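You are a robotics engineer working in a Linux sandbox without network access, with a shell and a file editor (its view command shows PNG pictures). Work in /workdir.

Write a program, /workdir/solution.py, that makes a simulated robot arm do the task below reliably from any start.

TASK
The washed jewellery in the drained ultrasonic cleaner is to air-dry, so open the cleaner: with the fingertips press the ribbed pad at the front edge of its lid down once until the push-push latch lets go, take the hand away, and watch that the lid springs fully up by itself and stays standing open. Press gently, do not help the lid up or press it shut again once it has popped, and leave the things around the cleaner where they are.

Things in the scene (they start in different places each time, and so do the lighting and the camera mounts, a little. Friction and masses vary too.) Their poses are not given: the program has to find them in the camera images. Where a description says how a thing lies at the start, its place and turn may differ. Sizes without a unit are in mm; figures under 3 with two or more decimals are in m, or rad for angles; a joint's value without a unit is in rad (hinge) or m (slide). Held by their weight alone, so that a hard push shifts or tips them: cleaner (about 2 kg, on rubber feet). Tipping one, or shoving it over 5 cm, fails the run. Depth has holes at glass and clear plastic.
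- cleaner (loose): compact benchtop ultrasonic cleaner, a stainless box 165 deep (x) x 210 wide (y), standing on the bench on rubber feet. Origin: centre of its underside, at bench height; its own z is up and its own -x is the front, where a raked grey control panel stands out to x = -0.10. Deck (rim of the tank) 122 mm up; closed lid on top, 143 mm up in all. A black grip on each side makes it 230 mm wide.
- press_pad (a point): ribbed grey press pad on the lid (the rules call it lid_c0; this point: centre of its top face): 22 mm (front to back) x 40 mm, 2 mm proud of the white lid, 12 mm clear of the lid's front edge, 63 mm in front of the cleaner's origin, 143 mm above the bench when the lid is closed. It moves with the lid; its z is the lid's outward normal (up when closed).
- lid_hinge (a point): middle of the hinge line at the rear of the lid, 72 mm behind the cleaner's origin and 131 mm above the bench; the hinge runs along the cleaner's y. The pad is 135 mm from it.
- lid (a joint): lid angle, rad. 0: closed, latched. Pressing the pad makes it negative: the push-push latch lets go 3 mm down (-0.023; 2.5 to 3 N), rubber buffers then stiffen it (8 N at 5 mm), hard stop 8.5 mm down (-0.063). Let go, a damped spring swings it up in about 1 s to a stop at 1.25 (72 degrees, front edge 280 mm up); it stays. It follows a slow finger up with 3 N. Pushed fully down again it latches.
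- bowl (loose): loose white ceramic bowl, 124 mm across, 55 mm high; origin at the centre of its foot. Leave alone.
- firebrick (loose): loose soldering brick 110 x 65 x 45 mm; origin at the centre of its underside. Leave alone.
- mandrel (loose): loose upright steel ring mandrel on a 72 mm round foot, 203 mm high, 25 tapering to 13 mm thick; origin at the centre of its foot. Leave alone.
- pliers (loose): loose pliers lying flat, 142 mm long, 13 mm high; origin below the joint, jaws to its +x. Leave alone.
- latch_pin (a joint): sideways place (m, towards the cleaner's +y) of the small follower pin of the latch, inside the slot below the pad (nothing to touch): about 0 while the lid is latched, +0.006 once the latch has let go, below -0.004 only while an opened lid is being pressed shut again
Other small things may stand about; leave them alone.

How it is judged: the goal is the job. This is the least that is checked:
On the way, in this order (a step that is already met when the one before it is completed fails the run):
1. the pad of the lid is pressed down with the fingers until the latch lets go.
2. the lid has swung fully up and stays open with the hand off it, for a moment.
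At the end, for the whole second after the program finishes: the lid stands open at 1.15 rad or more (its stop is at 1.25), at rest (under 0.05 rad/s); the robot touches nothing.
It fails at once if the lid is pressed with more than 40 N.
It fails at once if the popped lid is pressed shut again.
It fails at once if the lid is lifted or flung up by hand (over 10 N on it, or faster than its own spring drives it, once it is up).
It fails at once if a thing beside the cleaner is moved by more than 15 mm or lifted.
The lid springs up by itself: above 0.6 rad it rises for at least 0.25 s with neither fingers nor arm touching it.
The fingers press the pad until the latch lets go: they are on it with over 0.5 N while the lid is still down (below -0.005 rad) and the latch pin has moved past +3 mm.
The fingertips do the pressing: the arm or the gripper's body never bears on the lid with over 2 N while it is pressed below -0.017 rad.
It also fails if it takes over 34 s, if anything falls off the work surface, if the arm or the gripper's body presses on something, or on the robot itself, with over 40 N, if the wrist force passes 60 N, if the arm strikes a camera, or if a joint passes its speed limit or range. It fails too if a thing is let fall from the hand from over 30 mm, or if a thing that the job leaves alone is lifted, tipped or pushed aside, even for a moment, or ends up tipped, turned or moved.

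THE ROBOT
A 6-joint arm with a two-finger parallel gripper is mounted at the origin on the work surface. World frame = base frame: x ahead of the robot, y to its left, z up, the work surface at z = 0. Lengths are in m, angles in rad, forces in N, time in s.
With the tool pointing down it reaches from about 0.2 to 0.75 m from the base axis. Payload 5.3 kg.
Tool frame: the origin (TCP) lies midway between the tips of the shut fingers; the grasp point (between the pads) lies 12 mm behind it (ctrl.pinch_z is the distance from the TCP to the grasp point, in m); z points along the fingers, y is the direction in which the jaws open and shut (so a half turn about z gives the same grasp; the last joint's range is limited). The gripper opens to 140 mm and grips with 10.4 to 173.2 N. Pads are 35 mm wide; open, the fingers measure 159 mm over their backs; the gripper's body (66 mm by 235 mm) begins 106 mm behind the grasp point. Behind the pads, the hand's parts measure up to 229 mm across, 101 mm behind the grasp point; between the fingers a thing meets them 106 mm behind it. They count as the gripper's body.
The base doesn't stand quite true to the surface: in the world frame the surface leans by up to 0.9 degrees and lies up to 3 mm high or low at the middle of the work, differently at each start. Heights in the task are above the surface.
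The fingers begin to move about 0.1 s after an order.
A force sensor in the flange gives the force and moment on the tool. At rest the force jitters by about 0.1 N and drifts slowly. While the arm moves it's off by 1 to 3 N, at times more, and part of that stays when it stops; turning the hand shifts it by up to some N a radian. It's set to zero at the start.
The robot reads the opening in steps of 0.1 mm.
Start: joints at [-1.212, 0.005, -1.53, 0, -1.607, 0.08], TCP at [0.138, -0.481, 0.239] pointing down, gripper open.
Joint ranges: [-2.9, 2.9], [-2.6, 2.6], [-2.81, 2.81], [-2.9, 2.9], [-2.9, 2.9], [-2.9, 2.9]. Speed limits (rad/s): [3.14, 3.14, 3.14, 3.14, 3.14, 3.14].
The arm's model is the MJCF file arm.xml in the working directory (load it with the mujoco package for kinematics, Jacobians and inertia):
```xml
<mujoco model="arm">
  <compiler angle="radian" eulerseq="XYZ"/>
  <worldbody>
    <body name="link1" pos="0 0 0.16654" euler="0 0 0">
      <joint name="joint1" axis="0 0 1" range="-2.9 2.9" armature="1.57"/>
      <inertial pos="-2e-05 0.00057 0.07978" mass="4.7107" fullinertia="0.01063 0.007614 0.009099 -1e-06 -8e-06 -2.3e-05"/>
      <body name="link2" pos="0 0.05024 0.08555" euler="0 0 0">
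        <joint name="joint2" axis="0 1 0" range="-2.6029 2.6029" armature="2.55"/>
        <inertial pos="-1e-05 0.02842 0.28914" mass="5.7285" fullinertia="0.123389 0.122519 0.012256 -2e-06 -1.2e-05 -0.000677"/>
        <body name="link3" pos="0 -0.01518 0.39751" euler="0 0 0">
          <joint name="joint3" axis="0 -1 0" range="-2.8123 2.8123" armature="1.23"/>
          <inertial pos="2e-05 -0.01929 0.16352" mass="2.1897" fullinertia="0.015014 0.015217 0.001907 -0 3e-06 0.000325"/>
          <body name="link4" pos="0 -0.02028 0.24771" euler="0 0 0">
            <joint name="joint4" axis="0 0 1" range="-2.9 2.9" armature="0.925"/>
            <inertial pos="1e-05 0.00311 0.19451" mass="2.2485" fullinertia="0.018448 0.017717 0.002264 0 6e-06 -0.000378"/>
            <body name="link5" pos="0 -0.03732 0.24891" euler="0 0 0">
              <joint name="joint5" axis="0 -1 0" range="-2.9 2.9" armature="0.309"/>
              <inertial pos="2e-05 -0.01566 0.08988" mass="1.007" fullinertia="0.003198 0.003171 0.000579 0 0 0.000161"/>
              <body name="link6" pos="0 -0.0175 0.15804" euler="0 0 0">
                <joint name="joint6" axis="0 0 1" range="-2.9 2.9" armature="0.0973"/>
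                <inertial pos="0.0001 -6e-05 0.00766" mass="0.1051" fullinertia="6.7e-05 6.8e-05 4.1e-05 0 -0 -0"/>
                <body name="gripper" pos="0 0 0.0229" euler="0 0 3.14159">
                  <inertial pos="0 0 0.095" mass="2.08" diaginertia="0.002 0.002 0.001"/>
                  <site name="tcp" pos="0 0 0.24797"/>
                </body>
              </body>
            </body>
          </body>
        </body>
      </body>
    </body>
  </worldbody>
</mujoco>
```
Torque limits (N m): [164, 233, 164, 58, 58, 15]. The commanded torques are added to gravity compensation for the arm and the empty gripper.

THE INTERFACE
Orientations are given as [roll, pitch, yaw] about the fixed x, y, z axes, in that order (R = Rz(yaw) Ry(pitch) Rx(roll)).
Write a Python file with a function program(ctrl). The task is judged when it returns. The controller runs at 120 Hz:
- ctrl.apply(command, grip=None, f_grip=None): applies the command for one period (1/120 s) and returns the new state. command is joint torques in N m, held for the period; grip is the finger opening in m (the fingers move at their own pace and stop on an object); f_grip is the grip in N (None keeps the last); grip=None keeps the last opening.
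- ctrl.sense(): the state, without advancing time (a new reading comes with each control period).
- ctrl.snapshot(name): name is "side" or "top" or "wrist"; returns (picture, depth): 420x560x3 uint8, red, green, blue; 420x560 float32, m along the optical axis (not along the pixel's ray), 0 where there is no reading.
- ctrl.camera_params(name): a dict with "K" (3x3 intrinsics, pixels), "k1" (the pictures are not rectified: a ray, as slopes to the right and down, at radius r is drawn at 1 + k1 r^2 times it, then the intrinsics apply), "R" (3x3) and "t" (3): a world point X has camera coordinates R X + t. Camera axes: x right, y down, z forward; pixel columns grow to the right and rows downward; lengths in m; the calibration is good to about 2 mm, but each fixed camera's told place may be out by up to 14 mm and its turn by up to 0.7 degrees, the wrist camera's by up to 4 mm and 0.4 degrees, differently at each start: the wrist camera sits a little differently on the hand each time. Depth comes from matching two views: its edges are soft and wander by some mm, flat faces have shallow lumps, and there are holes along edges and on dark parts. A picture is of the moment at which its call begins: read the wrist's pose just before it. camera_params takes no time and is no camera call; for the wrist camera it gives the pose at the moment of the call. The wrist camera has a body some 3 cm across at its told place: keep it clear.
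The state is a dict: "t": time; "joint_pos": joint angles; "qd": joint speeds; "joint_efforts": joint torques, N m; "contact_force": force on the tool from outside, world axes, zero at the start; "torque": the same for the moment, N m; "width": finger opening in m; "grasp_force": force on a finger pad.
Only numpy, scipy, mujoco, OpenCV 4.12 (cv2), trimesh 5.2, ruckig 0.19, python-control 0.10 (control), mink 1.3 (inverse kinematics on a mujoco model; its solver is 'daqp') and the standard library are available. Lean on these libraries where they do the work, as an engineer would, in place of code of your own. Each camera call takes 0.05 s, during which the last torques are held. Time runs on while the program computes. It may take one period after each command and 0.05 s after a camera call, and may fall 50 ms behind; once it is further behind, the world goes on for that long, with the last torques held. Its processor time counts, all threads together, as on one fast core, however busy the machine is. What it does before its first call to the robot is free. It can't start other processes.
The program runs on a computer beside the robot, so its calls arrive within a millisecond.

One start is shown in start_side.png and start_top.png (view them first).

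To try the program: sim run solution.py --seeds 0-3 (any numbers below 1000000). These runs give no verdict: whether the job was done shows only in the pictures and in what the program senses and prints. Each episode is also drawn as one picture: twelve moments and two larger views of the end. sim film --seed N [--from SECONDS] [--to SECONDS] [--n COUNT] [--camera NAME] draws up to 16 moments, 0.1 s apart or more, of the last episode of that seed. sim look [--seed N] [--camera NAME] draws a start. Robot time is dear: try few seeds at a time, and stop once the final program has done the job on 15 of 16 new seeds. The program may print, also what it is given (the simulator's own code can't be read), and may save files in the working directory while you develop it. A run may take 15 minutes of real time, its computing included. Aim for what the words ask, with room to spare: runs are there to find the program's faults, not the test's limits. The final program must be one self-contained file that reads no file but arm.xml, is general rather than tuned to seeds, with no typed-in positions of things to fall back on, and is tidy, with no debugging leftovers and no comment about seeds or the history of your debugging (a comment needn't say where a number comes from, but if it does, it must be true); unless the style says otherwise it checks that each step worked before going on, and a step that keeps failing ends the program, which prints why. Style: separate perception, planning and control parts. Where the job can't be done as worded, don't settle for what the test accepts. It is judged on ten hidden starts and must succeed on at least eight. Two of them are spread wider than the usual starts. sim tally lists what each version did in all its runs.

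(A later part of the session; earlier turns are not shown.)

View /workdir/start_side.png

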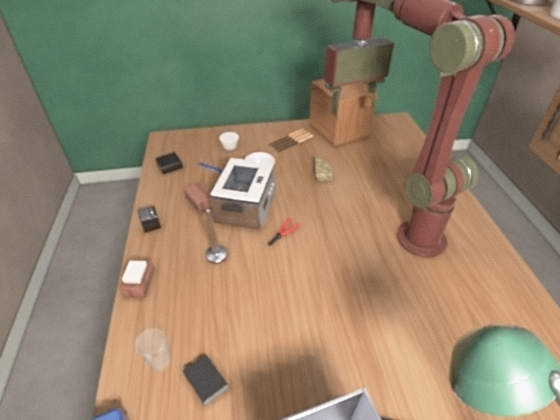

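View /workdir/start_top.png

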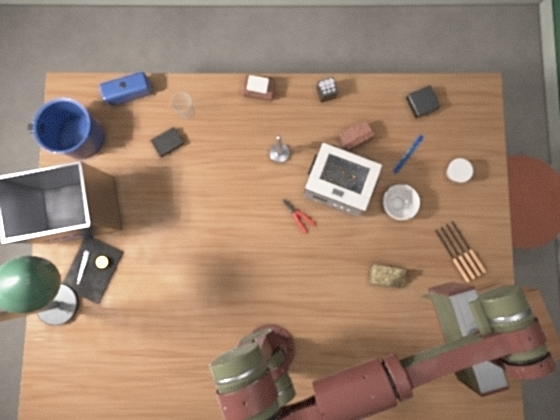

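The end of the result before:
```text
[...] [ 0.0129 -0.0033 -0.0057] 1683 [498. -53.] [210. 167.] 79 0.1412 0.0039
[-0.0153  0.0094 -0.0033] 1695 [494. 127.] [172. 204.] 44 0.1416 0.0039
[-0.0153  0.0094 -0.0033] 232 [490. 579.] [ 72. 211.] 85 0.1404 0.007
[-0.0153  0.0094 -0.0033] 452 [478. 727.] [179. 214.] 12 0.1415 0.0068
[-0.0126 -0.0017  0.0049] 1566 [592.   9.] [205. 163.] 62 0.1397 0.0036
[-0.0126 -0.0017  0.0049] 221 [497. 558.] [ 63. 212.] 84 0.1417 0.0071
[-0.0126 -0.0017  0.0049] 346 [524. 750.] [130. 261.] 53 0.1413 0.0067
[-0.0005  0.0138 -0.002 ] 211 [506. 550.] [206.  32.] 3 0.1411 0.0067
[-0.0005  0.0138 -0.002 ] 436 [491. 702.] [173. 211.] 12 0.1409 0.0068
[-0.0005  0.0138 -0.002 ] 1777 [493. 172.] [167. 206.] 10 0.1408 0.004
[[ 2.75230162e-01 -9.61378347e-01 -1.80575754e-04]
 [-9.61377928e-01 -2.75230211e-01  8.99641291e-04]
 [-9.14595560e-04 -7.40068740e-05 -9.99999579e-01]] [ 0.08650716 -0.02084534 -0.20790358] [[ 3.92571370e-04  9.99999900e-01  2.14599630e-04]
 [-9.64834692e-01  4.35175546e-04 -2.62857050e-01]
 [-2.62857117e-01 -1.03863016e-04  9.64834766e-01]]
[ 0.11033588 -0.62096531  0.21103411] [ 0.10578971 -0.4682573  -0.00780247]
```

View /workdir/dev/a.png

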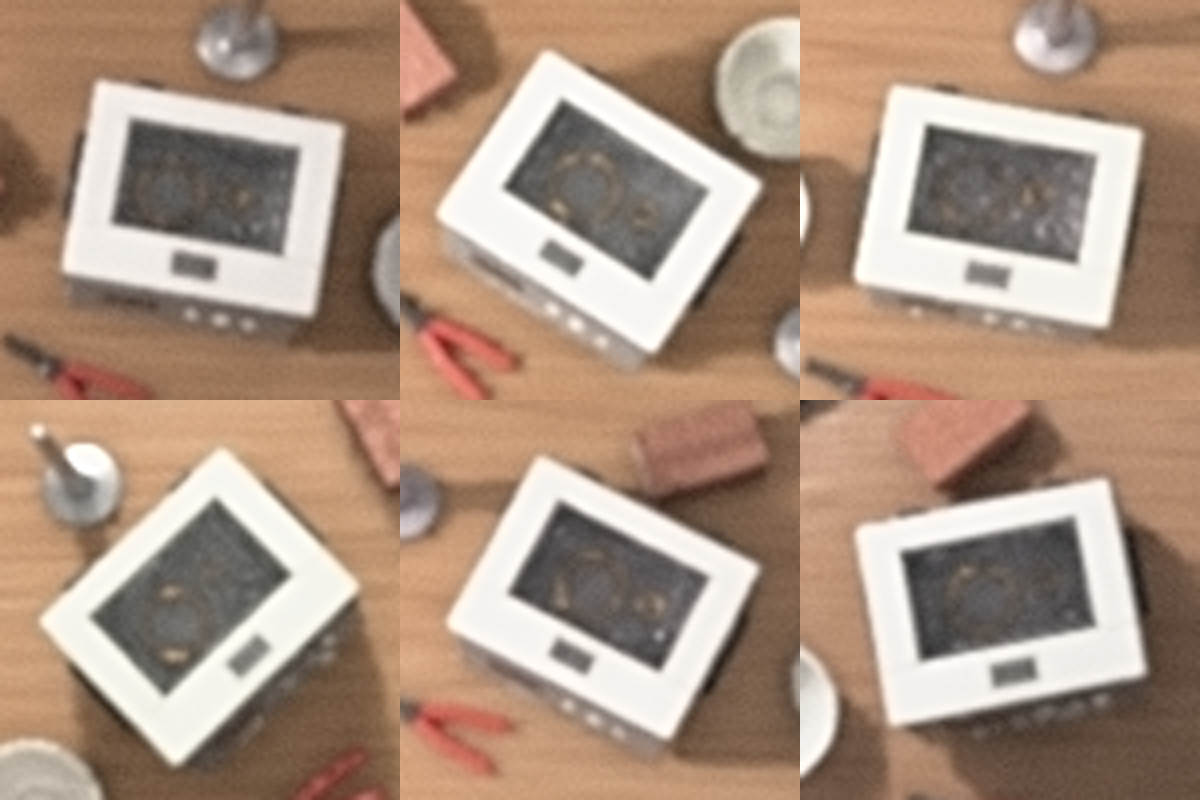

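```bash
cd /workdir; cat > solution.py <<'E'
"""Open the ultrasonic cleaner: press the pad of its push-push lid once, step back and watch.

The parts are perception (pictures -> cleaner pose, lid angle), planning (cleaner pose -> hand
poses and trajectories), control (trajectories -> torques) and the task that joins them.
Units are m, rad, N and s.
"""
from collections import deque
from dataclasses import dataclass

import cv2
import mink
import mujoco
import numpy as np
import ruckig
from scipy.spatial.transform import Rotation

DT = 1 / 120
UP = np.array([0.0, 0.0, 1.0])

# The cleaner. Local coordinates have their origin on the pad of the closed lid,
# x towards the hinge and z up.
LID_HEIGHT = 0.141
LID_SIZE = np.array([0.165, 0.205])
PAD_SIZE = np.array([0.022, 0.040])
PAD_PROUD = 0.002
PAD_TO_LID_CENTRE = 0.059
HINGE = np.array([0.135, 0.0, -0.012])
OPEN_ANGLE = 1.15


class StepFailed(Exception):
    """A step of the job did not work; the message says why."""


@dataclass
class Cleaner:
    """Pose of the cleaner: the world position of the closed lid's pad, and its turn."""
    pad: np.ndarray
    yaw: float

    @property
    def axes(self):
        return Rotation.from_euler("z", self.yaw).as_matrix()

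    def to_world(self, local):
        return np.asarray(local) @ self.axes.T + self.pad

    def to_local(self, world):
        return (world - self.pad) @ self.axes


# ---------------------------------------------------------------- perception

class View:
    """One colour and depth picture with its calibration."""

    def __init__(self, params, picture, depth):
        self.K, self.R, self.t = (np.asarray(params[key]) for key in ("K", "R", "t"))
        self.distortion = np.array([params["k1"], 0.0, 0.0, 0.0])
        self.grey = cv2.cvtColor(picture, cv2.COLOR_RGB2GRAY).astype(np.float32)
        self.depth = depth

    def cloud(self, step=1):
        """World point of every step-th pixel, and the mask of those with a reading."""
        depth = self.depth[::step, ::step]
        rows, cols = np.indices(depth.shape, dtype=np.float32) * step
        pixels = np.dstack([cols, rows]).reshape(-1, 1, 2)
        slopes = cv2.undistortPoints(pixels, self.K, self.distortion).reshape(-1, 2)
        rays = np.column_stack([slopes, np.ones(len(slopes))])
        points = (rays * depth.reshape(-1, 1) - self.t) @ self.R
        return points.reshape(*depth.shape, 3), depth > 0

    def sample(self, points):
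        """Grey level at which each world point of a grid is drawn."""
        camera = points @ self.R.T + self.t
        slopes = camera[..., :2] / camera[..., 2:]
        slopes *= 1 + self.distortion[0] * np.sum(slopes ** 2, axis=-1, keepdims=True)
        pixels = slopes @ self.K[:2, :2].T + self.K[:2, 2]
        return cv2.remap(self.grey, pixels.astype(np.float32), None, cv2.INTER_LINEAR)


def fit_bench(points):
    """Coefficients (a, b, c) of the bench plane z = a x + b y + c."""
    points = points[np.hypot(points[:, 0], points[:, 1]) < 0.8]
    design = np.column_stack([points[:, :2], np.ones(len(points))])
    plane = np.zeros(3)
    for band in (0.04, 0.015, 0.008, 0.005):
        near = np.abs(design @ plane - points[:, 2]) < band
        plane = np.linalg.lstsq(design[near], points[near, 2], rcond=None)[0]
    return plane


def match_pad(view, guess, reach):
    """Seek the dark pad on the white lid within reach of a guess; give (score, Cleaner)."""
    cell, border = 0.001, 7
    pad_cells = np.round(PAD_SIZE / cell).astype(int)
    template = np.pad(np.zeros(pad_cells, np.float32), border, constant_values=1)
    shift = round(reach / cell)
    shape = np.array(template.shape) + 2 * shift
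    grid = (np.dstack(np.indices(shape)) - (shape - 1) / 2) * cell
    patch = view.sample(guess.to_world(np.dstack([grid, np.zeros(shape)])))
    scores = cv2.matchTemplate(patch, template, cv2.TM_CCOEFF_NORMED)
    offset = (np.array(np.unravel_index(scores.argmax(), scores.shape)) - shift) * cell
    return scores.max(), Cleaner(guess.to_world([*offset, 0.0]), guess.yaw)


def find_cleaner(view):
    """Find, from overhead, a lid-sized rectangle at lid height with the pad on a long side."""
    points, valid = view.cloud()
    plane = fit_bench(points[::4, ::4][valid[::4, ::4]])
    height = points[..., 2] - points[..., :2] @ plane[:2] - plane[2]
    at_lid = valid & (np.abs(height - LID_HEIGHT) < 0.012)
    count, labels, stats, _ = cv2.connectedComponentsWithStats(at_lid.astype(np.uint8))
    matches = []
    for label in range(1, count):
        if stats[label, cv2.CC_STAT_AREA] < 500:
            continue
        lid = points[labels == label]
        centre, size, degrees = cv2.minAreaRect(lid[:, :2].astype(np.float32))
        if np.abs(np.sort(size) - LID_SIZE).max() > 0.03:
            continue
        short_side = np.radians(degrees + (90 if size[0] > size[1] else 0))
        middle = np.array([*centre, np.median(lid[:, 2]) + PAD_PROUD])
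        for yaw in (short_side, short_side - np.pi):
            pad = middle - PAD_TO_LID_CENTRE * np.array([np.cos(yaw), np.sin(yaw), 0.0])
            matches.append(match_pad(view, Cleaner(pad, yaw), reach=0.015))
    if not matches:
        raise StepFailed("nothing of the closed lid's size and height is in the top view")
    score, cleaner = max(matches, key=lambda match: match[0])
    if score < 0.6:
        raise StepFailed(f"no press pad in the top view (best match {score:.2f})")
    return cleaner


def refine_cleaner(view, guess):
    """Measure the pad's height and place again in a close view of the closed lid."""
    points, valid = view.cloud(step=3)
    local = guess.to_local(points[valid])
    on_lid = np.all(np.abs(local - [0.02, 0.0, 0.0]) < [0.04, 0.09, 0.035], axis=1)
    if on_lid.sum() < 200:
        raise StepFailed("the closed lid is not in the wrist view")
    rise = np.median(local[on_lid, 2]) + PAD_PROUD
    score, cleaner = match_pad(view, Cleaner(guess.pad + rise * UP, guess.yaw), reach=0.045)
    if score < 0.6:
        raise StepFailed(f"no press pad in the wrist view (best match {score:.2f})")
    return cleaner


def lid_angle(view, cleaner):
    points, valid = view.cloud(step=3)
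    x, y, z = (cleaner.to_local(points[valid]) - HINGE).T
    radius, bearing = np.hypot(x, z), np.arctan2(z, -x)
    on_lid = (np.abs(y) < 0.09) & (radius > 0.14) & (radius < 0.17) & (bearing > -0.1) & (bearing < 1.5)
    if on_lid.sum() < 30:
        raise StepFailed("the lid is not in the wrist view")
    return np.median(bearing[on_lid])


# ------------------------------------------------------------------ planning

@dataclass
class Pace:
    """Limits of a move."""
    speed: float
    acceleration: float
    jerk: float


SWING = Pace(0.9, 2.0, 10.0)
TRAVEL = Pace(0.2, 0.8, 5.0)
WITHDRAW = Pace(0.45, 3.5, 50.0)

TRANSIT_HEIGHT = 0.32

# Places of the fingertips in the cleaner's local coordinates.
LOOK = np.array([0.0, 0.0, 0.17])
HOVER = np.array([0.0, 0.0, 0.015])
CLEAR = np.array([-0.085, 0.0, 0.11])
WATCH = np.array([-0.04, 0.0, 0.22])


def hand_orientation(cleaner):
    """Fingers down, the gripper's long body along the hinge, the camera over the lid."""
    return cleaner.axes @ np.diag([1.0, -1.0, -1.0])


def straight_path(start, goal, pace):
    """Jerk-limited straight path from rest to rest: (position, velocity, acceleration) per period."""
    length = max(np.linalg.norm(goal - start), 1e-9)
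    direction = (goal - start) / length
    request = ruckig.InputParameter(1)
    request.current_position, request.target_position = [0.0], [length]
    request.max_velocity = [pace.speed]
    request.max_acceleration = [pace.acceleration]
    request.max_jerk = [pace.jerk]
    profile = ruckig.Trajectory(1)
    ruckig.Ruckig(1).calculate(request, profile)
    for t in np.arange(DT, profile.duration + DT, DT):
        (s,), (v,), (a,) = profile.at_time(min(t, profile.duration))
        yield start + s * direction, v * direction, a * direction


class Kinematics:
    """The arm's model."""

    def __init__(self):
        self.model = mujoco.MjModel.from_xml_path("arm.xml")
        self.data = mujoco.MjData(self.model)
        self.configuration = mink.Configuration(self.model)
        self.task = mink.FrameTask("tcp", "site", position_cost=1.0, orientation_cost=0.3,
                                   lm_damping=1.0)
        self.limits = [mink.ConfigurationLimit(self.model, min_distance_from_limits=0.05)]

    def _place(self, q):
        self.data.qpos[:] = q
        mujoco.mj_fwdPosition(self.model, self.data)

    def pose(self, q):
        self._place(q)
        tcp = self.data.site("tcp")
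        return tcp.xpos.copy(), tcp.xmat.reshape(3, 3).copy()

    def jacobian(self, q):
        self._place(q)
        jacobian = np.zeros((6, 6))
        mujoco.mj_jacSite(self.model, self.data, jacobian[:3], jacobian[3:],
                          self.model.site("tcp").id)
        return jacobian

    def inertial_torque(self, q, qdd):
        self._place(q)
        torque = np.zeros(6)
        mujoco.mj_mulM(self.model, self.data, torque, qdd)
        return torque

    def solve(self, position, orientation, near):
        """Joint angles, sought from near, that put the TCP at the given pose."""
        self.task.set_target(mink.SE3.from_rotation_and_translation(
            mink.SO3.from_matrix(orientation), position))
        self.configuration.update(near)
        for _ in range(100):
            if np.linalg.norm(self.task.compute_error(self.configuration)) < 1e-5:
                return self.configuration.q
            step = mink.solve_ik(self.configuration, [self.task], 1.0, "daqp", limits=self.limits)
            self.configuration.integrate_inplace(step, 1.0)
        raise StepFailed(f"the hand cannot reach {np.round(position, 3)}")


# ------------------------------------------------------------------- control

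class Arm:
    """Computed-torque PID servo, with the moves and the senses built on it."""
    KP, KD, KI = 900.0, 50.0, 4000.0
    INTEGRAL_LIMIT = np.array([8.0, 8.0, 8.0, 4.0, 4.0, 2.0])
    TORQUE_LIMIT = np.array([80.0, 100.0, 80.0, 30.0, 30.0, 8.0])
    BUMP_FORCE = 20.0

    def __init__(self, ctrl, kinematics):
        self.ctrl, self.kinematics = ctrl, kinematics
        self.state = ctrl.sense()
        self.q_ref = np.array(self.state["joint_pos"])
        self.integral = np.zeros(6)
        self.opening = None
        self.forces = deque([self.state["contact_force"]], maxlen=4)

    @property
    def position(self):
        return self.kinematics.pose(self.state["joint_pos"])[0]

    @property
    def force(self):
        return np.mean(self.forces, axis=0)

    def servo(self, q, qd=0.0, qdd=0.0):
        """Track a joint reference for one period."""
        self.q_ref = q
        state = self.ctrl.sense()
        error = q - state["joint_pos"]
        self.integral += self.kinematics.inertial_torque(q, self.KI * DT * error)
        self.integral = np.clip(self.integral, -self.INTEGRAL_LIMIT, self.INTEGRAL_LIMIT)
        wanted = qdd + self.KP * error + self.KD * (qd - state["qd"])
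        torque = self.kinematics.inertial_torque(q, wanted) + self.integral
        self.state = self.ctrl.apply(np.clip(torque, -self.TORQUE_LIMIT, self.TORQUE_LIMIT),
                                     grip=self.opening, f_grip=30.0)
        self.forces.append(self.state["contact_force"])

    def servo_tcp(self, orientation, position, velocity, acceleration):
        """Track a TCP reference of fixed orientation for one period."""
        q = self.kinematics.solve(position, orientation, self.q_ref)
        to_joints = np.linalg.inv(self.kinematics.jacobian(q))[:, :3]
        self.servo(q, to_joints @ velocity, to_joints @ acceleration)

    def hold(self, seconds):
        """Stand still; give the mean force on the tool meanwhile."""
        forces = []
        for _ in range(round(seconds / DT)):
            self.servo(self.q_ref)
            forces.append(self.state["contact_force"])
        return np.mean(forces, axis=0)

    def move_joints(self, goal, pace):
        for reference in straight_path(self.q_ref, goal, pace):
            self.servo(*reference)

    def move_line(self, goal, pace):
        start, orientation = self.kinematics.pose(self.q_ref)
        for reference in straight_path(start, goal, pace):
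            self.servo_tcp(orientation, *reference)

    def descend_until(self, force, speed, distance):
        """Creep down until the sensor reads this upward force; say whether it did in time."""
        start, orientation = self.kinematics.pose(self.q_ref)
        for reference in straight_path(start, start - distance * UP, Pace(speed, 0.1, 2.0)):
            self.servo_tcp(orientation, *reference)
            if self.force[2] > force:
                return True
        return False

    def shut_fingers(self):
        self.opening = 0.0
        for _ in range(30):
            self.hold(0.1)
            if self.state["width"] < 0.002:
                return
        raise StepFailed("the fingers did not shut")

    def look(self, camera):
        self.hold(0.25)
        return View(self.ctrl.camera_params(camera), *self.ctrl.snapshot(camera))


# ---------------------------------------------------------------------- task

def program(ctrl):
    cv2.setNumThreads(1)
    kinematics = Kinematics()
    arm = Arm(ctrl, kinematics)
    cleaner = find_cleaner(arm.look("top"))
    print(cleaner)
    arm.hold(0.1)
    arm.move_line(np.array([*arm.position[:2], TRANSIT_HEIGHT]), TRAVEL)
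    arm.move_joints(kinematics.solve(cleaner.to_world(LOOK), hand_orientation(cleaner), arm.q_ref), SWING)
    cleaner = refine_cleaner(arm.look("wrist"), cleaner)
    print(cleaner)
    arm.shut_fingers()
    arm.move_line(cleaner.to_world(HOVER), TRAVEL)
    arm.look("wrist")
    arm.hold(0.3)
    zero = arm.hold(0.3)[2]
    print(arm.descend_until(zero + 6.5, 0.008, 0.032), arm.state["t"], cleaner.to_local(arm.position))
    arm.hold(0.2)
    arm.move_line(cleaner.to_world(CLEAR), WITHDRAW)
    arm.hold(1.5)
    arm.move_line(cleaner.to_world(WATCH), TRAVEL)
    print(lid_angle(arm.look("wrist"), cleaner))
    arm.look("side"); arm.look("top")
    arm.hold(0.3)
E
cat > dev/wrap.py <<'E'

_program = program
def program(ctrl):
    import pickle, time
    class P:
        log=[]; shots=[]; pinch_z=ctrl.pinch_z
        def sense(s): return ctrl.sense()
        def camera_params(s,n): return ctrl.camera_params(n)
        def snapshot(s,n):
            p=ctrl.camera_params(n); st=ctrl.sense(); r=ctrl.snapshot(n); s.shots.append((n,st,p,*r)); return r
        def apply(s,u,**k):
            r=ctrl.apply(u,**k); s.log.append(dict(r,u=u)); return r
    p=P(); ref=[]
    o=Arm.servo
    def servo(self,q,*a): ref.append(q); return o(self,q,*a)
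    Arm.servo=servo
    try: _program(p)
    finally:
        f='/workdir/dev/r_%d.pkl'%(time.time()*1000); print(f)
        pickle.dump((p.log,p.shots,ref),open(f,'wb'))
E
cat solution.py dev/wrap.py > dev/logged.py; sim run dev/logged.py --seeds 0 --film; ls pics
```

```text
seed 0: ran (14.99 s)
  peaks (forces smoothed over 0.04 s; joint_speed as a share of its limit): {'wrist_N': 9.69, 'joint_speed': 0.26}
  printed:
    Cleaner(pad=array([ 0.56072358, -0.03474967,  0.14868625]), yaw=np.float64(-0.5708371946448247))
    Cleaner(pad=array([ 0.55044886, -0.03409389,  0.14701041]), yaw=np.float64(-0.5708371946448247))
    True 9.2583 [-1.30236854e-04  7.15492531e-05 -5.20259362e-03]
    1.2817312813765838
    /workdir/dev/r_1799188719109.pkl
seed 0 drawn, picture: /workdir/pics/film_7_0.png
1 run
film_7_0.png
```

```bash
cd /workdir; cat > dev/an.py <<'E'
import numpy as np,pickle,glob,cv2,mujoco,sys
m=mujoco.MjModel.from_xml_path('arm.xml');dd=mujoco.MjData(m)
def fk(q):
    dd.qpos[:]=q;mujoco.mj_kinematics(m,dd);return dd.site_xpos[0].copy()
f=sys.argv[1] if len(sys.argv)>1 else sorted(glob.glob('dev/r_*.pkl'))[-1]
L,S,ref=pickle.load(open(f,'rb'))
X=np.array([fk(s['joint_pos']) for s in L]);Xr=np.array([fk(q) for q in ref]);k=X[:,2].argmin()
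t=np.array([s['t'] for s in L]);print('gaps',[(t[i],round(d,3)) for i,d in enumerate(np.diff(t)) if d>.01])
for i,s in enumerate(L):
    if i%40==0 or (-150<i-k<-30 and i%4==0) or (-30<=i-k<70 and i%2==0): print('%.2f'%s['t'],(X[i]*1e3).round(1),((X[i]-Xr[i])*1e3).round(2),s['contact_force'].round(1),round(s['width'],3))
W=[s for s in S if s[0]=='wrist'][:3]
cv2.imwrite('dev/a.png',np.hstack([np.vstack([s[3][...,::-1],cv2.applyColorMap(np.clip(s[4]/.6*255,0,255).astype('u1'),cv2.COLORMAP_TURBO)]) for s in W]))
E
python dev/an.py
```

View /workdir/pics/film_7_0.png

View /workdir/dev/a.png

```text
gaps [(np.float64(0.25), np.float64(0.058)), (np.float64(3.6167), np.float64(0.058)), (np.float64(5.8167), np.float64(0.058)), (np.float64(12.7417), np.float64(0.058)), (np.float64(13.0417), np.float64(0.058)), (np.float64(13.3417), np.float64(0.058))]
0.01 [ 137.6 -480.4  238. ] [-0.    0.01 -0.02] [-0.2 -0.  -0. ] 0.14
0.39 [ 137.6 -480.4  238. ] [-0.01  0.02 -0.02] [-0.  -0.2 -0.4] 0.14
0.72 [ 138.2 -482.1  263.9] [ 0.62 -1.63  1.34] [-1.3 -0.7 -2. ] 0.14
1.06 [ 137.5 -480.3  316.9] [-0.05  0.08  0.39] [-0.5  1.1  0.6] 0.14
1.39 [ 140.  -479.9  320.1] [-1.08 -0.07  0.06] [-2.8  0.8 -1.8] 0.14
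1.73 [ 213.5 -460.9  320.4] [ 2.54  0.54 -0.02] [-1.7  0.5 -1.3] 0.14
2.06 [ 337.8 -397.2  320.7] [ 2.53  1.64 -0.01] [-2.1 -0.4 -0.6] 0.14
2.39 [ 444.6 -298.1  320.5] [ 1.99  2.36 -0.  ] [-4.3 -2.3 -1.6] 0.14
2.73 [ 522.  -170.3  319.8] [ 1.25  2.96 -0.03] [-3.   0.5 -3. ] 0.14
3.06 [556.8 -56.7 319. ] [0.08 1.35 0.08] [-4.5  1.   0.6] 0.14
3.39 [560.4 -34.8 318.8] [-0.31 -0.02  0.1 ] [-6.5 -1.  -0.4] 0.14
3.77 [560.4 -34.8 318.8] [-0.31 -0.02  0.1 ] [-6.6 -1.1 -0.7] 0.14
4.11 [560.4 -34.8 318.8] [-0.31 -0.02  0.11] [-6.6 -1.  -0.7] 0.051
4.44 [560.4 -34.8 318.8] [-0.29 -0.04  0.45] [-6.4 -1.1 -0.7] 0.0
4.78 [555.3 -34.4 276.8] [-2.74  0.19 -1.29] [-7.  -2.1 -0.1] 0.0
5.11 [553.4 -34.4 210. ] [-0.29 -0.1  -1.61] [-7.7 -1.  -1.7] 0.0
5.44 [550.6 -34.  163.4] [ 0.05  0.07 -0.06] [-6.8 -1.4 -1.3] 0.0
5.78 [550.6 -34.  162.2] [0.2  0.06 0.15] [-6.  -1.1 -0.1] 0.0
6.16 [550.6 -34.  162.2] [0.19 0.05 0.14] [-6.  -0.9 -0.5] 0.0
6.49 [550.6 -34.  162.2] [0.2  0.06 0.15] [-5.9 -0.9 -0.7] 0.0
6.83 [550.6 -34.  159.9] [0.19 0.05 0.27] [-6.2 -0.5 -0.7] 0.0
7.16 [550.6 -34.  157.5] [0.18 0.05 0.53] [-6.2 -0.1  0.3] 0.0
7.49 [550.6 -34.1 155.1] [0.2  0.04 0.79] [-5.7 -0.8 -0.3] 0.0
7.83 [550.7 -34.  152.7] [0.2  0.06 1.04] [-5.4 -0.4 -0.6] 0.0
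8.06 [550.7 -34.  151. ] [0.21 0.05 1.23] [-5.2 -0.4 -0.5] 0.0
8.09 [550.7 -34.  150.8] [0.22 0.05 1.27] [-5.9 -0.1 -0. ] 0.0
8.12 [550.7 -34.  150.6] [0.2  0.05 1.28] [-5.8 -0.4 -0.3] 0.0
8.16 [550.6 -34.  150.3] [0.19 0.05 1.3 ] [-6.3 -0.7  0.4] 0.0
8.19 [550.6 -34.  149.9] [0.19 0.05 1.19] [-5.9 -0.4 -0.2] 0.0
8.22 [550.6 -34.  149.6] [0.19 0.05 1.14] [-6.1 -0.7 -0.1] 0.0
8.26 [550.6 -34.  149.3] [0.19 0.06 1.14] [-5.8 -0.9  0.2] 0.0
8.29 [550.6 -34.  149. ] [0.18 0.06 1.1 ] [-6.2 -0.8 -0.4] 0.0
8.32 [550.7 -34.  148.8] [0.2  0.05 1.1 ] [-6.3 -1.6  0.6] 0.0
8.36 [550.7 -34.  148.5] [0.21 0.05 1.12] [-6.6 -1.6  0.1] 0.0
8.39 [550.7 -34.  148.3] [0.22 0.05 1.12] [-6.3 -1.1  0.6] 0.0
8.43 [550.6 -34.  148. ] [0.16 0.05 1.08] [-6.6 -1.   0. ] 0.0
8.46 [550.6 -34.  147.7] [0.17 0.06 1.1 ] [-6.2 -0.8  0.3] 0.0
8.49 [550.6 -34.  147.4] [0.17 0.05 1.1 ] [-6.1 -0.8  0.1] 0.0
8.53 [550.6 -34.  147.2] [0.19 0.05 1.08] [-6.2 -0.6 -0.4] 0.0
8.56 [550.6 -34.  146.9] [0.2  0.06 1.09] [-6.  -0.7 -0. ] 0.0
8.59 [550.7 -34.  146.7] [0.2  0.07 1.12] [-6.1 -0.7 -0.3] 0.0
8.62 [550.6 -34.  146.4] [0.2  0.06 1.15] [-6.3 -1.1  0.7] 0.0
8.66 [550.6 -34.  146.3] [0.19 0.06 1.26] [-6.7 -0.8  1.6] 0.0
8.69 [550.6 -34.  146.1] [0.17 0.06 1.32] [-7.  -0.3  2. ] 0.0
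8.72 [550.6 -34.  145.8] [0.15 0.07 1.37] [-5.9 -0.   2.5] 0.0
8.76 [550.6 -34.  145.6] [0.15 0.07 1.42] [-6.3  0.5  2. ] 0.0
8.79 [550.6 -34.  145.4] [0.13 0.08 1.47] [-6.3  0.5  2.1] 0.0
8.82 [550.6 -34.  145.2] [0.13 0.09 1.52] [-6.8  0.9  1.6] 0.0
8.86 [550.5 -34.  145. ] [0.1  0.08 1.55] [-6.8  1.   2. ] 0.0
8.89 [550.5 -34.  144.6] [0.08 0.1  1.51] [-7.2  1.1  2.2] 0.0
8.93 [550.5 -34.  144.3] [0.06 0.1  1.41] [-6.9  1.3  2.8] 0.0
8.96 [550.5 -34.  144. ] [0.04 0.1  1.36] [-7.   1.   2.3] 0.0
8.99 [550.5 -34.  143.7] [0.03 0.11 1.36] [-7.3  1.2  3.1] 0.0
9.03 [550.5 -34.  143.4] [0.01 0.11 1.33] [-7.4  1.2  2.5] 0.0
9.04 [550.5 -34.  143.3] [0.01 0.11 1.34] [-7.7  1.4  2.4] 0.0
9.06 [550.5 -34.  143.2] [0.02 0.11 1.36] [-8.   1.5  2.2] 0.0
9.07 [550.4 -34.  143. ] [-0.01  0.1   1.38] [-7.7  1.3  2.6] 0.0
9.09 [550.4 -34.  142.9] [-0.02  0.11  1.37] [-7.8  1.5  3.1] 0.0
9.11 [550.4 -34.  142.8] [-0.03  0.12  1.35] [-7.8  1.7  2.4] 0.0
9.12 [550.4 -34.  142.6] [-0.02  0.12  1.37] [-7.5  2.1  3.5] 0.0
9.14 [550.4 -34.  142.5] [-0.03  0.12  1.4 ] [-7.5  2.3  3.8] 0.0
9.16 [550.4 -34.  142.4] [-0.04  0.12  1.42] [-7.4  2.5  4.1] 0.0
9.18 [550.4 -34.  142.3] [-0.05  0.13  1.45] [-7.7  2.5  4.5] 0.0
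9.19 [550.4 -34.  142.2] [-0.05  0.13  1.49] [-7.6  2.2  4.8] 0.0
9.21 [550.4 -34.  142.1] [-0.05  0.13  1.52] [-8.2  2.3  4.8] 0.0
9.22 [550.4 -34.  142. ] [-0.07  0.13  1.56] [-8.1  2.5  5.5] 0.0
9.24 [550.4 -34.  141.9] [-0.08  0.13  1.58] [-7.8  3.   5.8] 0.0
9.26 [550.4 -34.  141.8] [-0.07  0.13  1.6 ] [-7.9  3.   6.5] 0.0
9.28 [550.4 -34.  141.7] [-0.08  0.14  1.54] [-8.1  3.4  5.7] 0.0
9.29 [550.4 -34.  141.8] [-0.07  0.13  1.58] [-8.1  3.1  6.4] 0.0
9.31 [550.4 -34.  141.8] [-0.06  0.13  1.59] [-8.1  2.9  7.2] 0.0
9.32 [550.4 -34.  141.8] [-0.08  0.14  1.55] [-7.9  3.4  6. ] 0.0
9.34 [550.4 -34.  141.8] [-0.07  0.13  1.57] [-7.8  3.4  6.2] 0.0
9.36 [550.4 -34.  141.8] [-0.07  0.12  1.58] [-8.   3.5  6.9] 0.0
9.38 [550.4 -34.  141.8] [-0.07  0.13  1.56] [-7.7  3.3  6.4] 0.0
9.39 [550.4 -34.  141.8] [-0.08  0.13  1.55] [-8.1  3.5  6.2] 0.0
9.41 [550.4 -34.  141.8] [-0.06  0.13  1.59] [-8.1  3.3  6.8] 0.0
9.43 [550.4 -34.  141.8] [-0.06  0.13  1.57] [-8.   3.3  6.5] 0.0
9.44 [550.4 -34.  141.8] [-0.06  0.13  1.57] [-8.2  3.3  6.4] 0.0
9.46 [550.4 -34.  141.8] [-0.07  0.13  1.58] [-8.1  3.2  6.5] 0.0
9.47 [550.4 -34.  141.8] [-0.05  0.12  1.54] [-7.9  2.8  6.5] 0.0
9.49 [550.4 -33.9 141.8] [0.09 0.1  1.32] [-8.3  0.3  6. ] 0.0
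9.51 [550.4 -33.7 141.8] [0.44 0.05 0.79] [-6.7 -4.7  2.1] 0.0
9.53 [550.4 -33.3 142.4] [1.21 0.01 0.21] [-6.7 -7.3 -6.3] 0.0
9.54 [550.6 -32.4 144. ] [ 2.52  0.12 -0.06] [ -1.4  -3.6 -10.7] 0.0
9.56 [550.2 -31.3 146.7] [ 3.76  0.24 -0.04] [ 0.6 -4.8 -8.8] 0.0
9.57 [549.  -29.7 150.4] [4.64 0.43 0.15] [ 0.7 -3.4 -9.1] 0.0
9.59 [546.9 -27.8 155. ] [5.18 0.65 0.57] [ 1.7 -4.2 -6.6] 0.0
9.61 [544.1 -25.7 160.4] [5.41 0.86 1.02] [ 1.3 -3.  -2. ] 0.0
9.62 [540.7 -23.4 166.3] [5.37 1.01 1.37] [-0.3 -2.1 -2.1] 0.0
9.64 [536.8 -20.9 172.4] [5.14 1.14 1.61] [-1.2 -3.8  0.2] 0.0
9.66 [532.8 -18.5 178.5] [4.74 1.2  1.64] [-3.4 -2.4  1.7] 0.0
9.68 [528.5 -16.1 184.4] [4.2  1.24 1.48] [-3.5 -2.   1.9] 0.0
9.69 [524.1 -13.7 190.2] [3.54 1.22 1.18] [-4.4 -1.9 -0.3] 0.0
9.71 [519.6 -11.3 195.8] [2.75 1.21 0.75] [-6.4 -1.1 -1.1] 0.0
9.72 [515.   -9.  201.3] [1.89 1.18 0.22] [-6.8 -1.3 -2.7] 0.0
9.74 [510.6  -6.6 206.9] [ 1.11  1.17 -0.29] [-6.8 -1.  -2.3] 0.0
9.76 [506.2  -4.2 212.6] [ 0.48  1.14 -0.64] [-5.3 -1.1 -2.2] 0.0
9.78 [502.   -1.9 218.5] [-0.01  1.12 -0.83] [-6.5 -0.6 -3.1] 0.0
9.79 [498.    0.5 224.5] [-0.32  1.1  -0.83] [-8.6  0.8 -0.4] 0.0
9.81 [494.2   2.8 230.5] [-0.49  1.04 -0.78] [-8.4 -0.1  1.3] 0.0
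9.82 [490.7   4.9 236.1] [-0.53  0.96 -0.75] [-8.   1.3  3.1] 0.0
9.84 [487.7   6.7 241.1] [-0.49  0.84 -0.8 ] [-9.8  2.   6.2] 0.0
10.16 [478.7  11.9 256.1] [-0.18  0.09 -0.94] [-5.9 -0.6 -1. ] 0.0
10.49 [478.8  11.9 256.1] [-0.17  0.1  -0.93] [-6.1 -1.  -1.1] 0.0
10.82 [478.8  11.9 256.1] [-0.17  0.1  -0.93] [-6.  -0.9 -1. ] 0.0
11.16 [478.8  11.9 256.1] [-0.17  0.1  -0.92] [-6.2 -0.8 -0.9] 0.0
11.49 [478.7  11.9 256.1] [-0.18  0.1  -0.92] [-6.1 -0.8 -0.9] 0.0
11.82 [488.1   7.5 284.1] [0.4  1.29 1.5 ] [-8.  -1.3 -1.3] 0.0
12.16 [509.3  -7.4 344.8] [ 0.54 -0.13  1.15] [-5.9 -0.6 -1.2] 0.0
12.49 [516.5 -12.5 367. ] [-0.29 -0.03 -0.03] [-6.2 -0.5 -1.1] 0.0
12.88 [516.5 -12.5 367. ] [-0.27 -0.03  0.02] [-6.1 -0.4 -1.2] 0.0
13.26 [516.5 -12.5 367. ] [-0.28 -0.03  0.02] [-5.9 -0.7 -1.3] 0.0
13.64 [516.5 -12.5 367. ] [-0.28 -0.02  0.02] [-6.  -0.8 -1.4] 0.0
```

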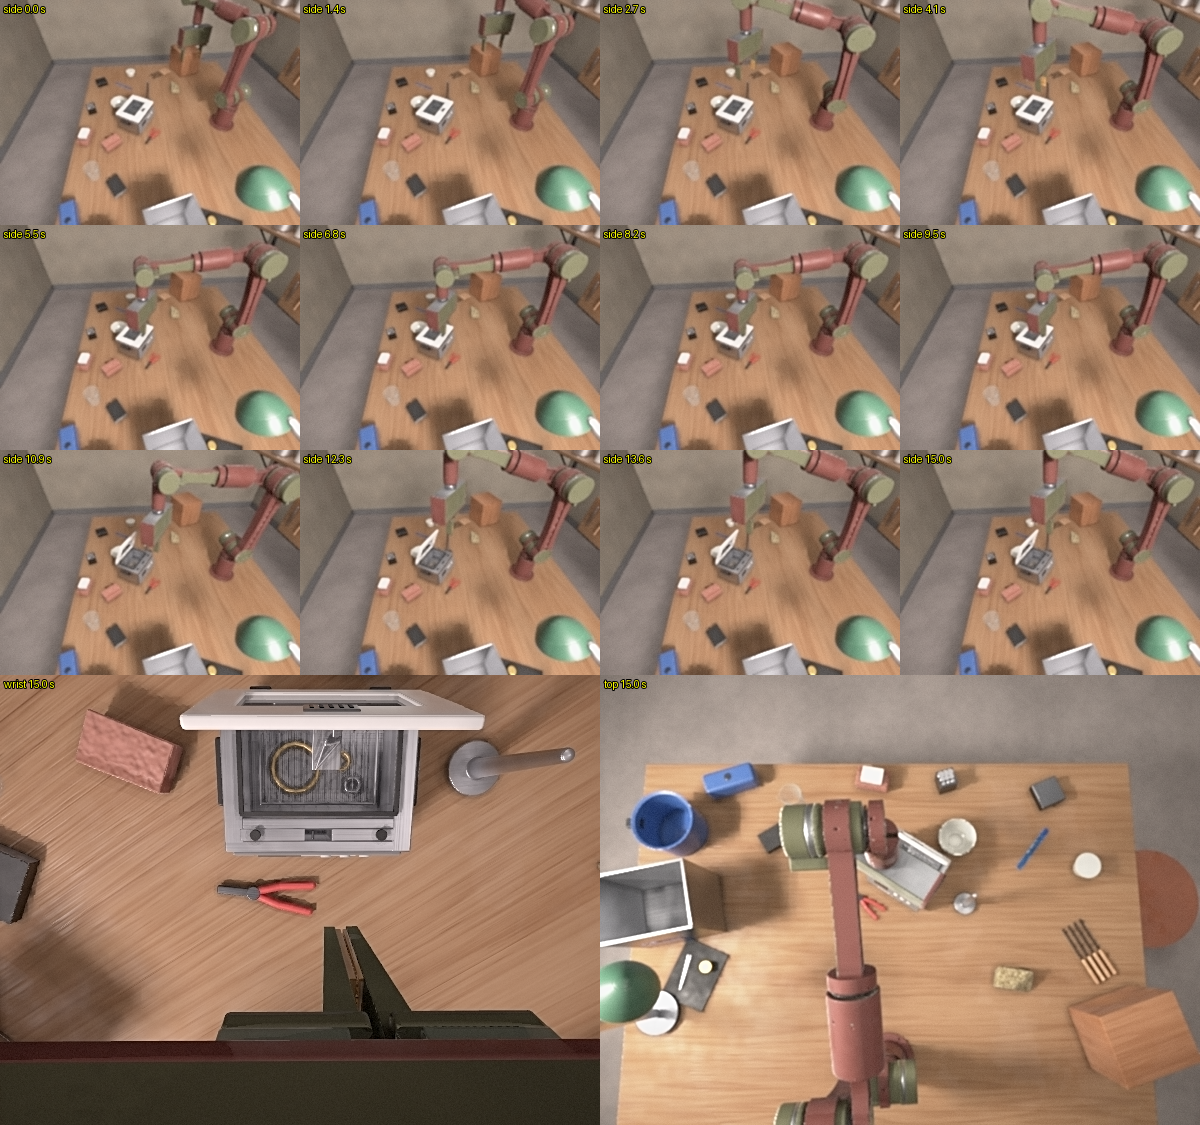

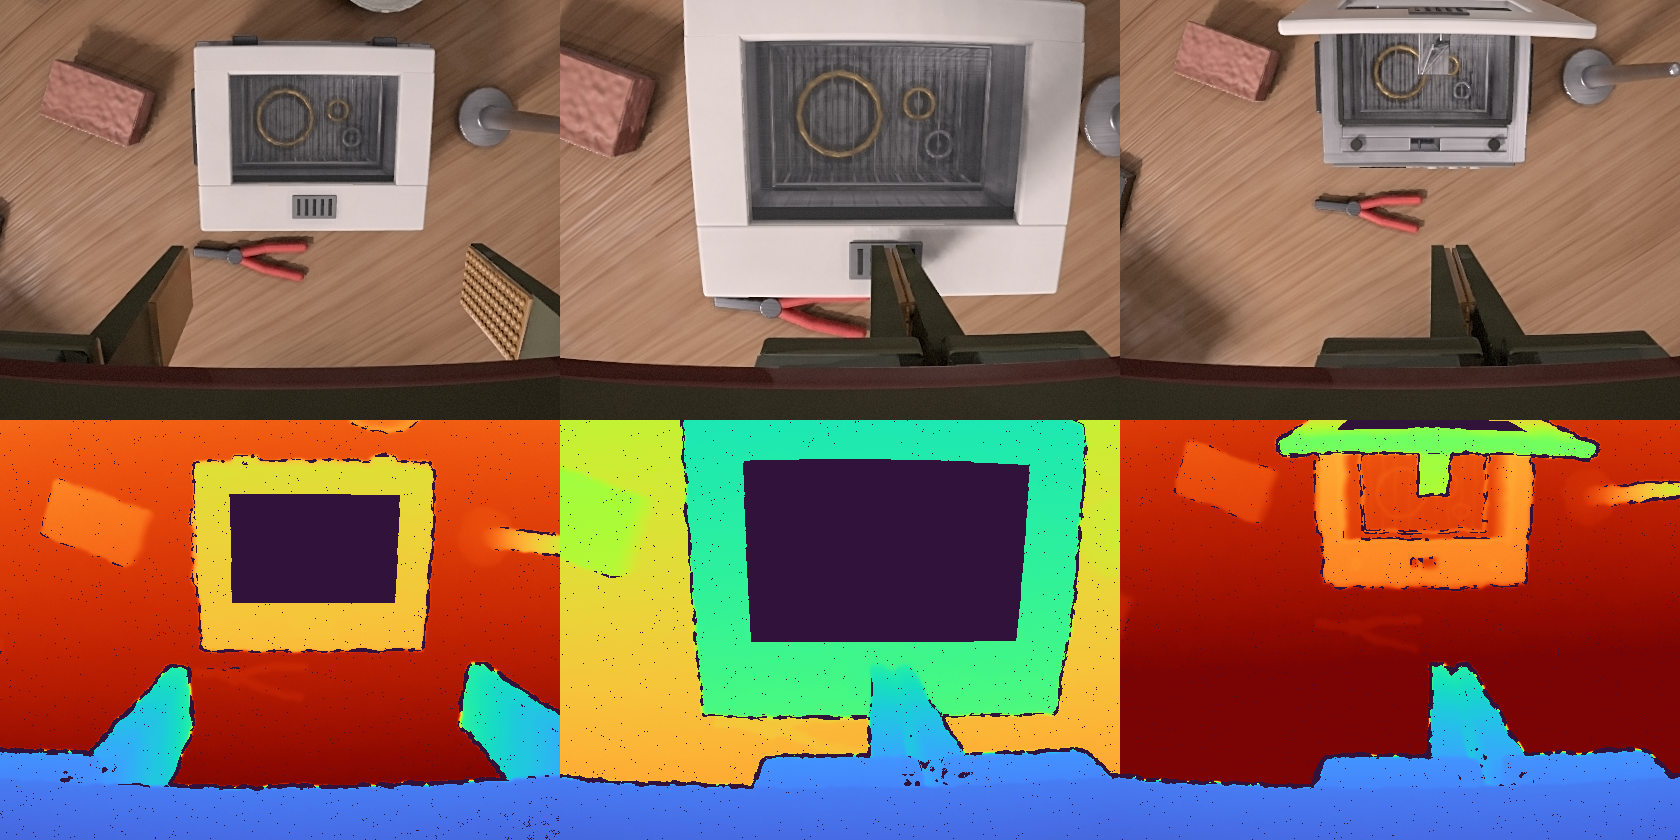

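```bash
cd /workdir; cat > dev/ed.py <<'E'
s=open('solution.py').read()
def rep(a,b):
    global s
    assert s.count(a)==1,a
    s=s.replace(a,b)
def between(a,b,new):
    global s
    i=s.index(a); j=s.index(b,i) if b else len(s)
    s=s[:i]+new+s[j:]
rep("OPEN_ANGLE = 1.15\n","LID_TOP_ABOVE_HINGE = 0.010\n")
rep("""    count, labels, stats, _ = cv2.connectedComponentsWithStats(at_lid.astype(np.uint8))
""","""    at_lid = cv2.medianBlur(at_lid.astype(np.uint8), 5)
    count, labels, stats, _ = cv2.connectedComponentsWithStats(at_lid)
""")
rep("perception\n\nclass View","perception\n\nMIN_PAD_SCORE = 0.6\n\n\nclass View")
s=s.replace("score < 0.6","score < MIN_PAD_SCORE")
between("def lid_angle","# ------",'''def lid_angle(view, cleaner):
    """Angle of the lid, from the top face of its front rail on either side of the pad."""
    points, valid = view.cloud(step=2)
    x, y, z = (cleaner.to_local(points[valid]) - HINGE).T
    radius = np.hypot(x, z)
    on_arc = (radius > 0.115) & (radius < 0.15) & (np.abs(y) > 0.025) & (np.abs(y) < 0.09)
    angles = np.arctan2(z, -x)[on_arc] - np.arcsin(LID_TOP_ABOVE_HINGE / radius[on_arc])
    angles = angles[(angles > -0.07) & (angles < 1.5)]  # the deck lies below this range
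    if len(angles) < 50:
        raise StepFailed("the lid is not in the wrist view")
    return np.median(angles)


''')
between("# Places of the fingertips","def hand_orientation",'''# Places of the fingertips in the cleaner's local coordinates.
LOOK = np.array([0.0, 0.0, 0.18])      # outside the lid's sweep; the camera sees it shut or open
HOVER = np.array([0.0, 0.0, 0.015])
DEEPEST = np.array([0.0, 0.0, -0.018])  # the lid's travel plus the camera's error in height
CLEAR = np.array([-0.07, 0.0, 0.125])  # up and frontwards, so as to leave the sweep early


''')
rep("def straight_path",'''def look_posture(kinematics, cleaner, q):
    """Joint angles at LOOK, sought from the posture q swung round to face the cleaner."""
    near = q.copy()
    near[0] = np.arctan2(cleaner.pad[1], cleaner.pad[0])
    near[5] = np.clip((near[0] - cleaner.yaw + np.pi) % (2 * np.pi) - np.pi, -2.8, 2.8)
    return kinematics.solve(cleaner.to_world(LOOK), hand_orientation(cleaner), near)


def straight_path''')
rep("BUMP_FORCE = 20.0","BUMP_FORCE = 30.0")
between("    def move_joints","    def shut_fingers",'''    def _stop_on_bump(self, force_before):
        if np.linalg.norm(self.force - force_before) > self.BUMP_FORCE:
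            raise StepFailed(f"the hand met something at {np.round(self.position, 3)}")

    def move_joints(self, goal, pace):
        force_before = self.force
        for reference in straight_path(self.q_ref, goal, pace):
            self.servo(*reference)
            self._stop_on_bump(force_before)

    def move_line(self, goal, pace):
        force_before = self.force
        start, orientation = self.kinematics.pose(self.q_ref)
        for reference in straight_path(start, goal, pace):
            self.servo_tcp(orientation, *reference)
            self._stop_on_bump(force_before)
        if np.linalg.norm(self.position - goal) > 0.008:
            raise StepFailed(f"the hand did not arrive at {np.round(goal, 3)}")

    def press_towards(self, goal, force, pace):
        """Move towards goal until the upward force has risen by force; say whether it did."""
        self.hold(0.3)
        unloaded = self.hold(0.3)[2]
        start, orientation = self.kinematics.pose(self.q_ref)
        for reference in straight_path(start, goal, pace):
            self.servo_tcp(orientation, *reference)
            if self.force[2] - unloaded > force:
                return True
        return False

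''')
rep("WITHDRAW = Pace(0.45, 3.5, 50.0)","CREEP = Pace(0.008, 0.1, 2.0)\nWITHDRAW = Pace(0.45, 3.0, 40.0)")
between("def program(ctrl)",None,'''# The latch lets go at 3 N; these forces reach into the buffers, short of the hard stop.
# The second is used only if the lid is seen still latched after the first.
PRESS_FORCES = (7.0, 11.0)
SHUT_ANGLE = 0.08
OPEN_ANGLE = 1.15
SWING_TIME = 1.5


def observe(arm, camera, measure, *args, tries=3):
    """Make a measurement, with a fresh picture each time it fails."""
    for tries_left in reversed(range(tries)):
        try:
            return measure(arm.look(camera), *args)
        except StepFailed:
            if not tries_left:
                raise


def go_over_cleaner(arm, cleaner):
    arm.move_line(np.array([*arm.position[:2], TRANSIT_HEIGHT]), TRAVEL)
    arm.move_joints(look_posture(arm.kinematics, cleaner, arm.q_ref), SWING)


def press_and_withdraw(arm, cleaner, force):
    """Press the pad with the shut fingertips, then get out of the lid's way."""
    arm.shut_fingers()
    arm.move_line(cleaner.to_world(HOVER), TRAVEL)
    if arm.press_towards(cleaner.to_world(DEEPEST), force, CREEP):
        depth = -cleaner.to_local(arm.position)[2]
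        print(f"Pressed with {force:.0f} N, {1000 * depth:.1f} mm below the pad as seen.")
    else:
        print(f"The press ended without reaching {force:.0f} N.")
    arm.hold(0.2)
    arm.move_line(cleaner.to_world(CLEAR), WITHDRAW)


def watch_lid(arm, cleaner):
    """Let the lid swing, and give the angle at which it comes to rest."""
    arm.hold(SWING_TIME)
    arm.move_line(cleaner.to_world(LOOK), TRAVEL)
    angle = observe(arm, "wrist", lid_angle, cleaner)
    for _ in range(4):
        arm.hold(0.4)
        previous, angle = angle, observe(arm, "wrist", lid_angle, cleaner)
        if abs(angle - previous) < 0.02:
            return angle
    raise StepFailed("the lid does not come to rest")


def open_cleaner(arm):
    """Do the job; give the angle at which the lid stands."""
    cleaner = observe(arm, "top", find_cleaner)
    go_over_cleaner(arm, cleaner)
    cleaner = observe(arm, "wrist", refine_cleaner, cleaner)
    for force in PRESS_FORCES:
        press_and_withdraw(arm, cleaner, force)
        angle = watch_lid(arm, cleaner)
        if angle >= OPEN_ANGLE:
            return angle
        if angle > SHUT_ANGLE:
            raise StepFailed(f"the lid popped but stopped at {angle:.2f} rad; it may not be helped")
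        print("The lid is still latched.")
    raise StepFailed("the latch does not let go")


def program(ctrl):
    cv2.setNumThreads(1)
    arm = Arm(ctrl, Kinematics())
    try:
        print(f"Done: the lid stands open at {open_cleaner(arm):.2f} rad.")
    except StepFailed as failure:
        print(f"Stopped: {failure}.")
    arm.hold(0.3)
''')
open('solution.py','w').write(s)
E
python dev/ed.py
cat >> dev/wrap.py <<'E'
_mp=match_pad
def match_pad(*a,**k):
    r=_mp(*a,**k); print('match %.2f'%r[0],r[1].pad.round(4),round(np.degrees(r[1].yaw))); return r
E
cat solution.py dev/wrap.py > dev/logged.py; sim run dev/logged.py --seeds 1-4; sim film --seed 1 --from 8.8 --to 10.8 --n 16 --camera side
```

```text
seed 1: ran (2.5 s)
  peaks (forces smoothed over 0.04 s; joint_speed as a share of its limit): {'wrist_N': 0.55, 'joint_speed': 0.0}
  printed:
    Stopped: nothing of the closed lid's size and height is in the top view.
    /workdir/dev/r_1799214178151.pkl
seed 2: ran (2.5 s)
  peaks (forces smoothed over 0.04 s; joint_speed as a share of its limit): {'wrist_N': 0.53, 'joint_speed': 0.0}
  printed:
    Stopped: nothing of the closed lid's size and height is in the top view.
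    /workdir/dev/r_1799214178147.pkl
seed 3: ran (2.5 s)
  peaks (forces smoothed over 0.04 s; joint_speed as a share of its limit): {'wrist_N': 0.55, 'joint_speed': 0.0}
  printed:
    Stopped: nothing of the closed lid's size and height is in the top view.
    /workdir/dev/r_1799214178184.pkl
seed 4: ran (2.5 s)
  peaks (forces smoothed over 0.04 s; joint_speed as a share of its limit): {'wrist_N': 0.57, 'joint_speed': 0.0}
  printed:
    Stopped: nothing of the closed lid's size and height is in the top view.
    /workdir/dev/r_1799214178151.pkl
seed 1 drawn, picture: /workdir/pics/film_11_1.png
seed 2 drawn, picture: /workdir/pics/film_11_2.png
seed 3 drawn, picture: /workdir/pics/film_11_3.png
seed 4 drawn, picture: /workdir/pics/film_11_4.png
4 run
picture: /workdir/pics/part_0_1.png
```

```bash
cd /workdir; python - <<'E'
s=open('solution.py').read()
s=s.replace("""    at_lid = cv2.medianBlur(at_lid.astype(np.uint8), 5)
    count, labels, stats, _ = cv2.connectedComponentsWithStats(at_lid)
""","""    blobs = cv2.medianBlur(at_lid.astype(np.uint8), 5)
    count, labels, stats, _ = cv2.connectedComponentsWithStats(blobs)
""").replace("points[labels == label]","points[at_lid & (labels == label)]")
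open('solution.py','w').write(s)
E
sed -i "s/time.time()\*1000/time.time()*1e6/" dev/wrap.py
cat > dev/off.py <<'E'
import sys,glob,pickle,time;sys.path.insert(0,'.')
import solution as S, numpy as np
mp=S.match_pad
def m(*a,**k):
    r=mp(*a,**k);print('%.2f'%r[0],end=' ');return r
S.match_pad=m
K=S.Kinematics();q0=np.array([-1.212, 0.005, -1.4, 0, -1.737, 0.08])
tops=[pickle.load(open(f,'rb'))['top'] for f in glob.glob('dev/g_*')]
runs=[pickle.load(open(f,'rb'))[1] for f in sorted(glob.glob('dev/r_*'))[:1]]
for t in tops:
    t0=time.process_time();c=S.find_cleaner(S.View(*t));print(c.pad.round(3),round(c.yaw,2),round(time.process_time()-t0,3),S.look_posture(K,c,q0).round(2))
for sh in runs:
    c=S.find_cleaner(S.View(*sh[0][2:]));c2=S.refine_cleaner(S.View(*sh[1][2:]),c)
    print(S.lid_angle(S.View(*sh[1][2:]),c2),S.lid_angle(S.View(*sh[3][2:]),c2))
    rng=np.random.default_rng(0)
    for i in range(10):
        g=S.Cleaner(c2.pad+rng.choice([-1,1],3)*[.03,.03,.02],c2.yaw+rng.choice([-.06,.06]));print((S.refine_cleaner(S.View(*sh[1][2:]),g).pad-c2.pad).round(4))
bad=0
for r in (.33,.45,.6,.7):
  for az in (-.7,0,.7):
    for y in (-1.5,0,1.5):
      c=S.Cleaner(np.array([r*np.cos(az),r*np.sin(az),.15]),y)
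      try:
        q=S.look_posture(K,c,q0);assert abs(q[3])<.01
        for p in (S.HOVER,S.DEEPEST,S.CLEAR): q=K.solve(c.to_world(p),S.hand_orientation(c),q)
        v=abs(np.linalg.inv(K.jacobian(q))[:,:3]@c.axes@S.CLEAR/np.linalg.norm(S.CLEAR)*.45).max()
        if az==0:print(r,y,v.round(2))
      except Exception as e: print(r,az,y,repr(e))
E
python dev/off.py
```

```text
0.36 0.82 [ 0.561 -0.034  0.149] -0.57 0.082 [ 0.01  0.2  -1.14  0.   -1.81  0.58]
0.87 0.33 [0.433 0.16  0.143] 0.17 0.143 [ 0.44 -0.07 -1.43  0.   -1.78  0.27]
0.36 0.84 [0.539 0.033 0.139] -0.48 0.142 [ 0.13  0.13 -1.23  0.   -1.78  0.61]
0.37 0.84 [ 0.439 -0.046  0.144] -0.2 0.127 [-0.01 -0.11 -1.47 -0.   -1.79  0.19]
0.85 0.28 [0.45  0.085 0.134] 0.76 0.128 [ 0.27 -0.08 -1.46 -0.   -1.76 -0.49]
0.33 0.88 [ 0.545 -0.121  0.149] -0.17 0.125 [-0.15  0.19 -1.15  0.   -1.81  0.03]
0.28 0.82 0.91 -0.00048782971531406705 1.2508221668494992
0.88 [0.0009 0.0005 0.0004]
0.88 [ 0.0005 -0.0003 -0.0004]
0.89 [0.0003 0.0003 0.0002]
0.88 [ 0.0003 -0.0003  0.0004]
0.88 [ 0.0003 -0.0003  0.0004]
0.88 [0.0003 0.0003 0.0002]
0.88 [0.0003 0.0003 0.0002]
0.88 [0.0009 0.0005 0.0004]
0.89 [0.0003 0.0003 0.0002]
0.88 [ 0.0005 -0.0003 -0.0004]
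0.33 -1.5 0.98
0.33 0 0.96
0.33 1.5 0.98
0.45 -1.5 0.94
0.45 0 0.89
0.45 1.5 0.94
0.6 -1.5 1.01
0.6 0 0.76
0.6 1.5 1.01
0.7 -1.5 1.34
0.7 0 0.67
0.7 1.5 1.34
```

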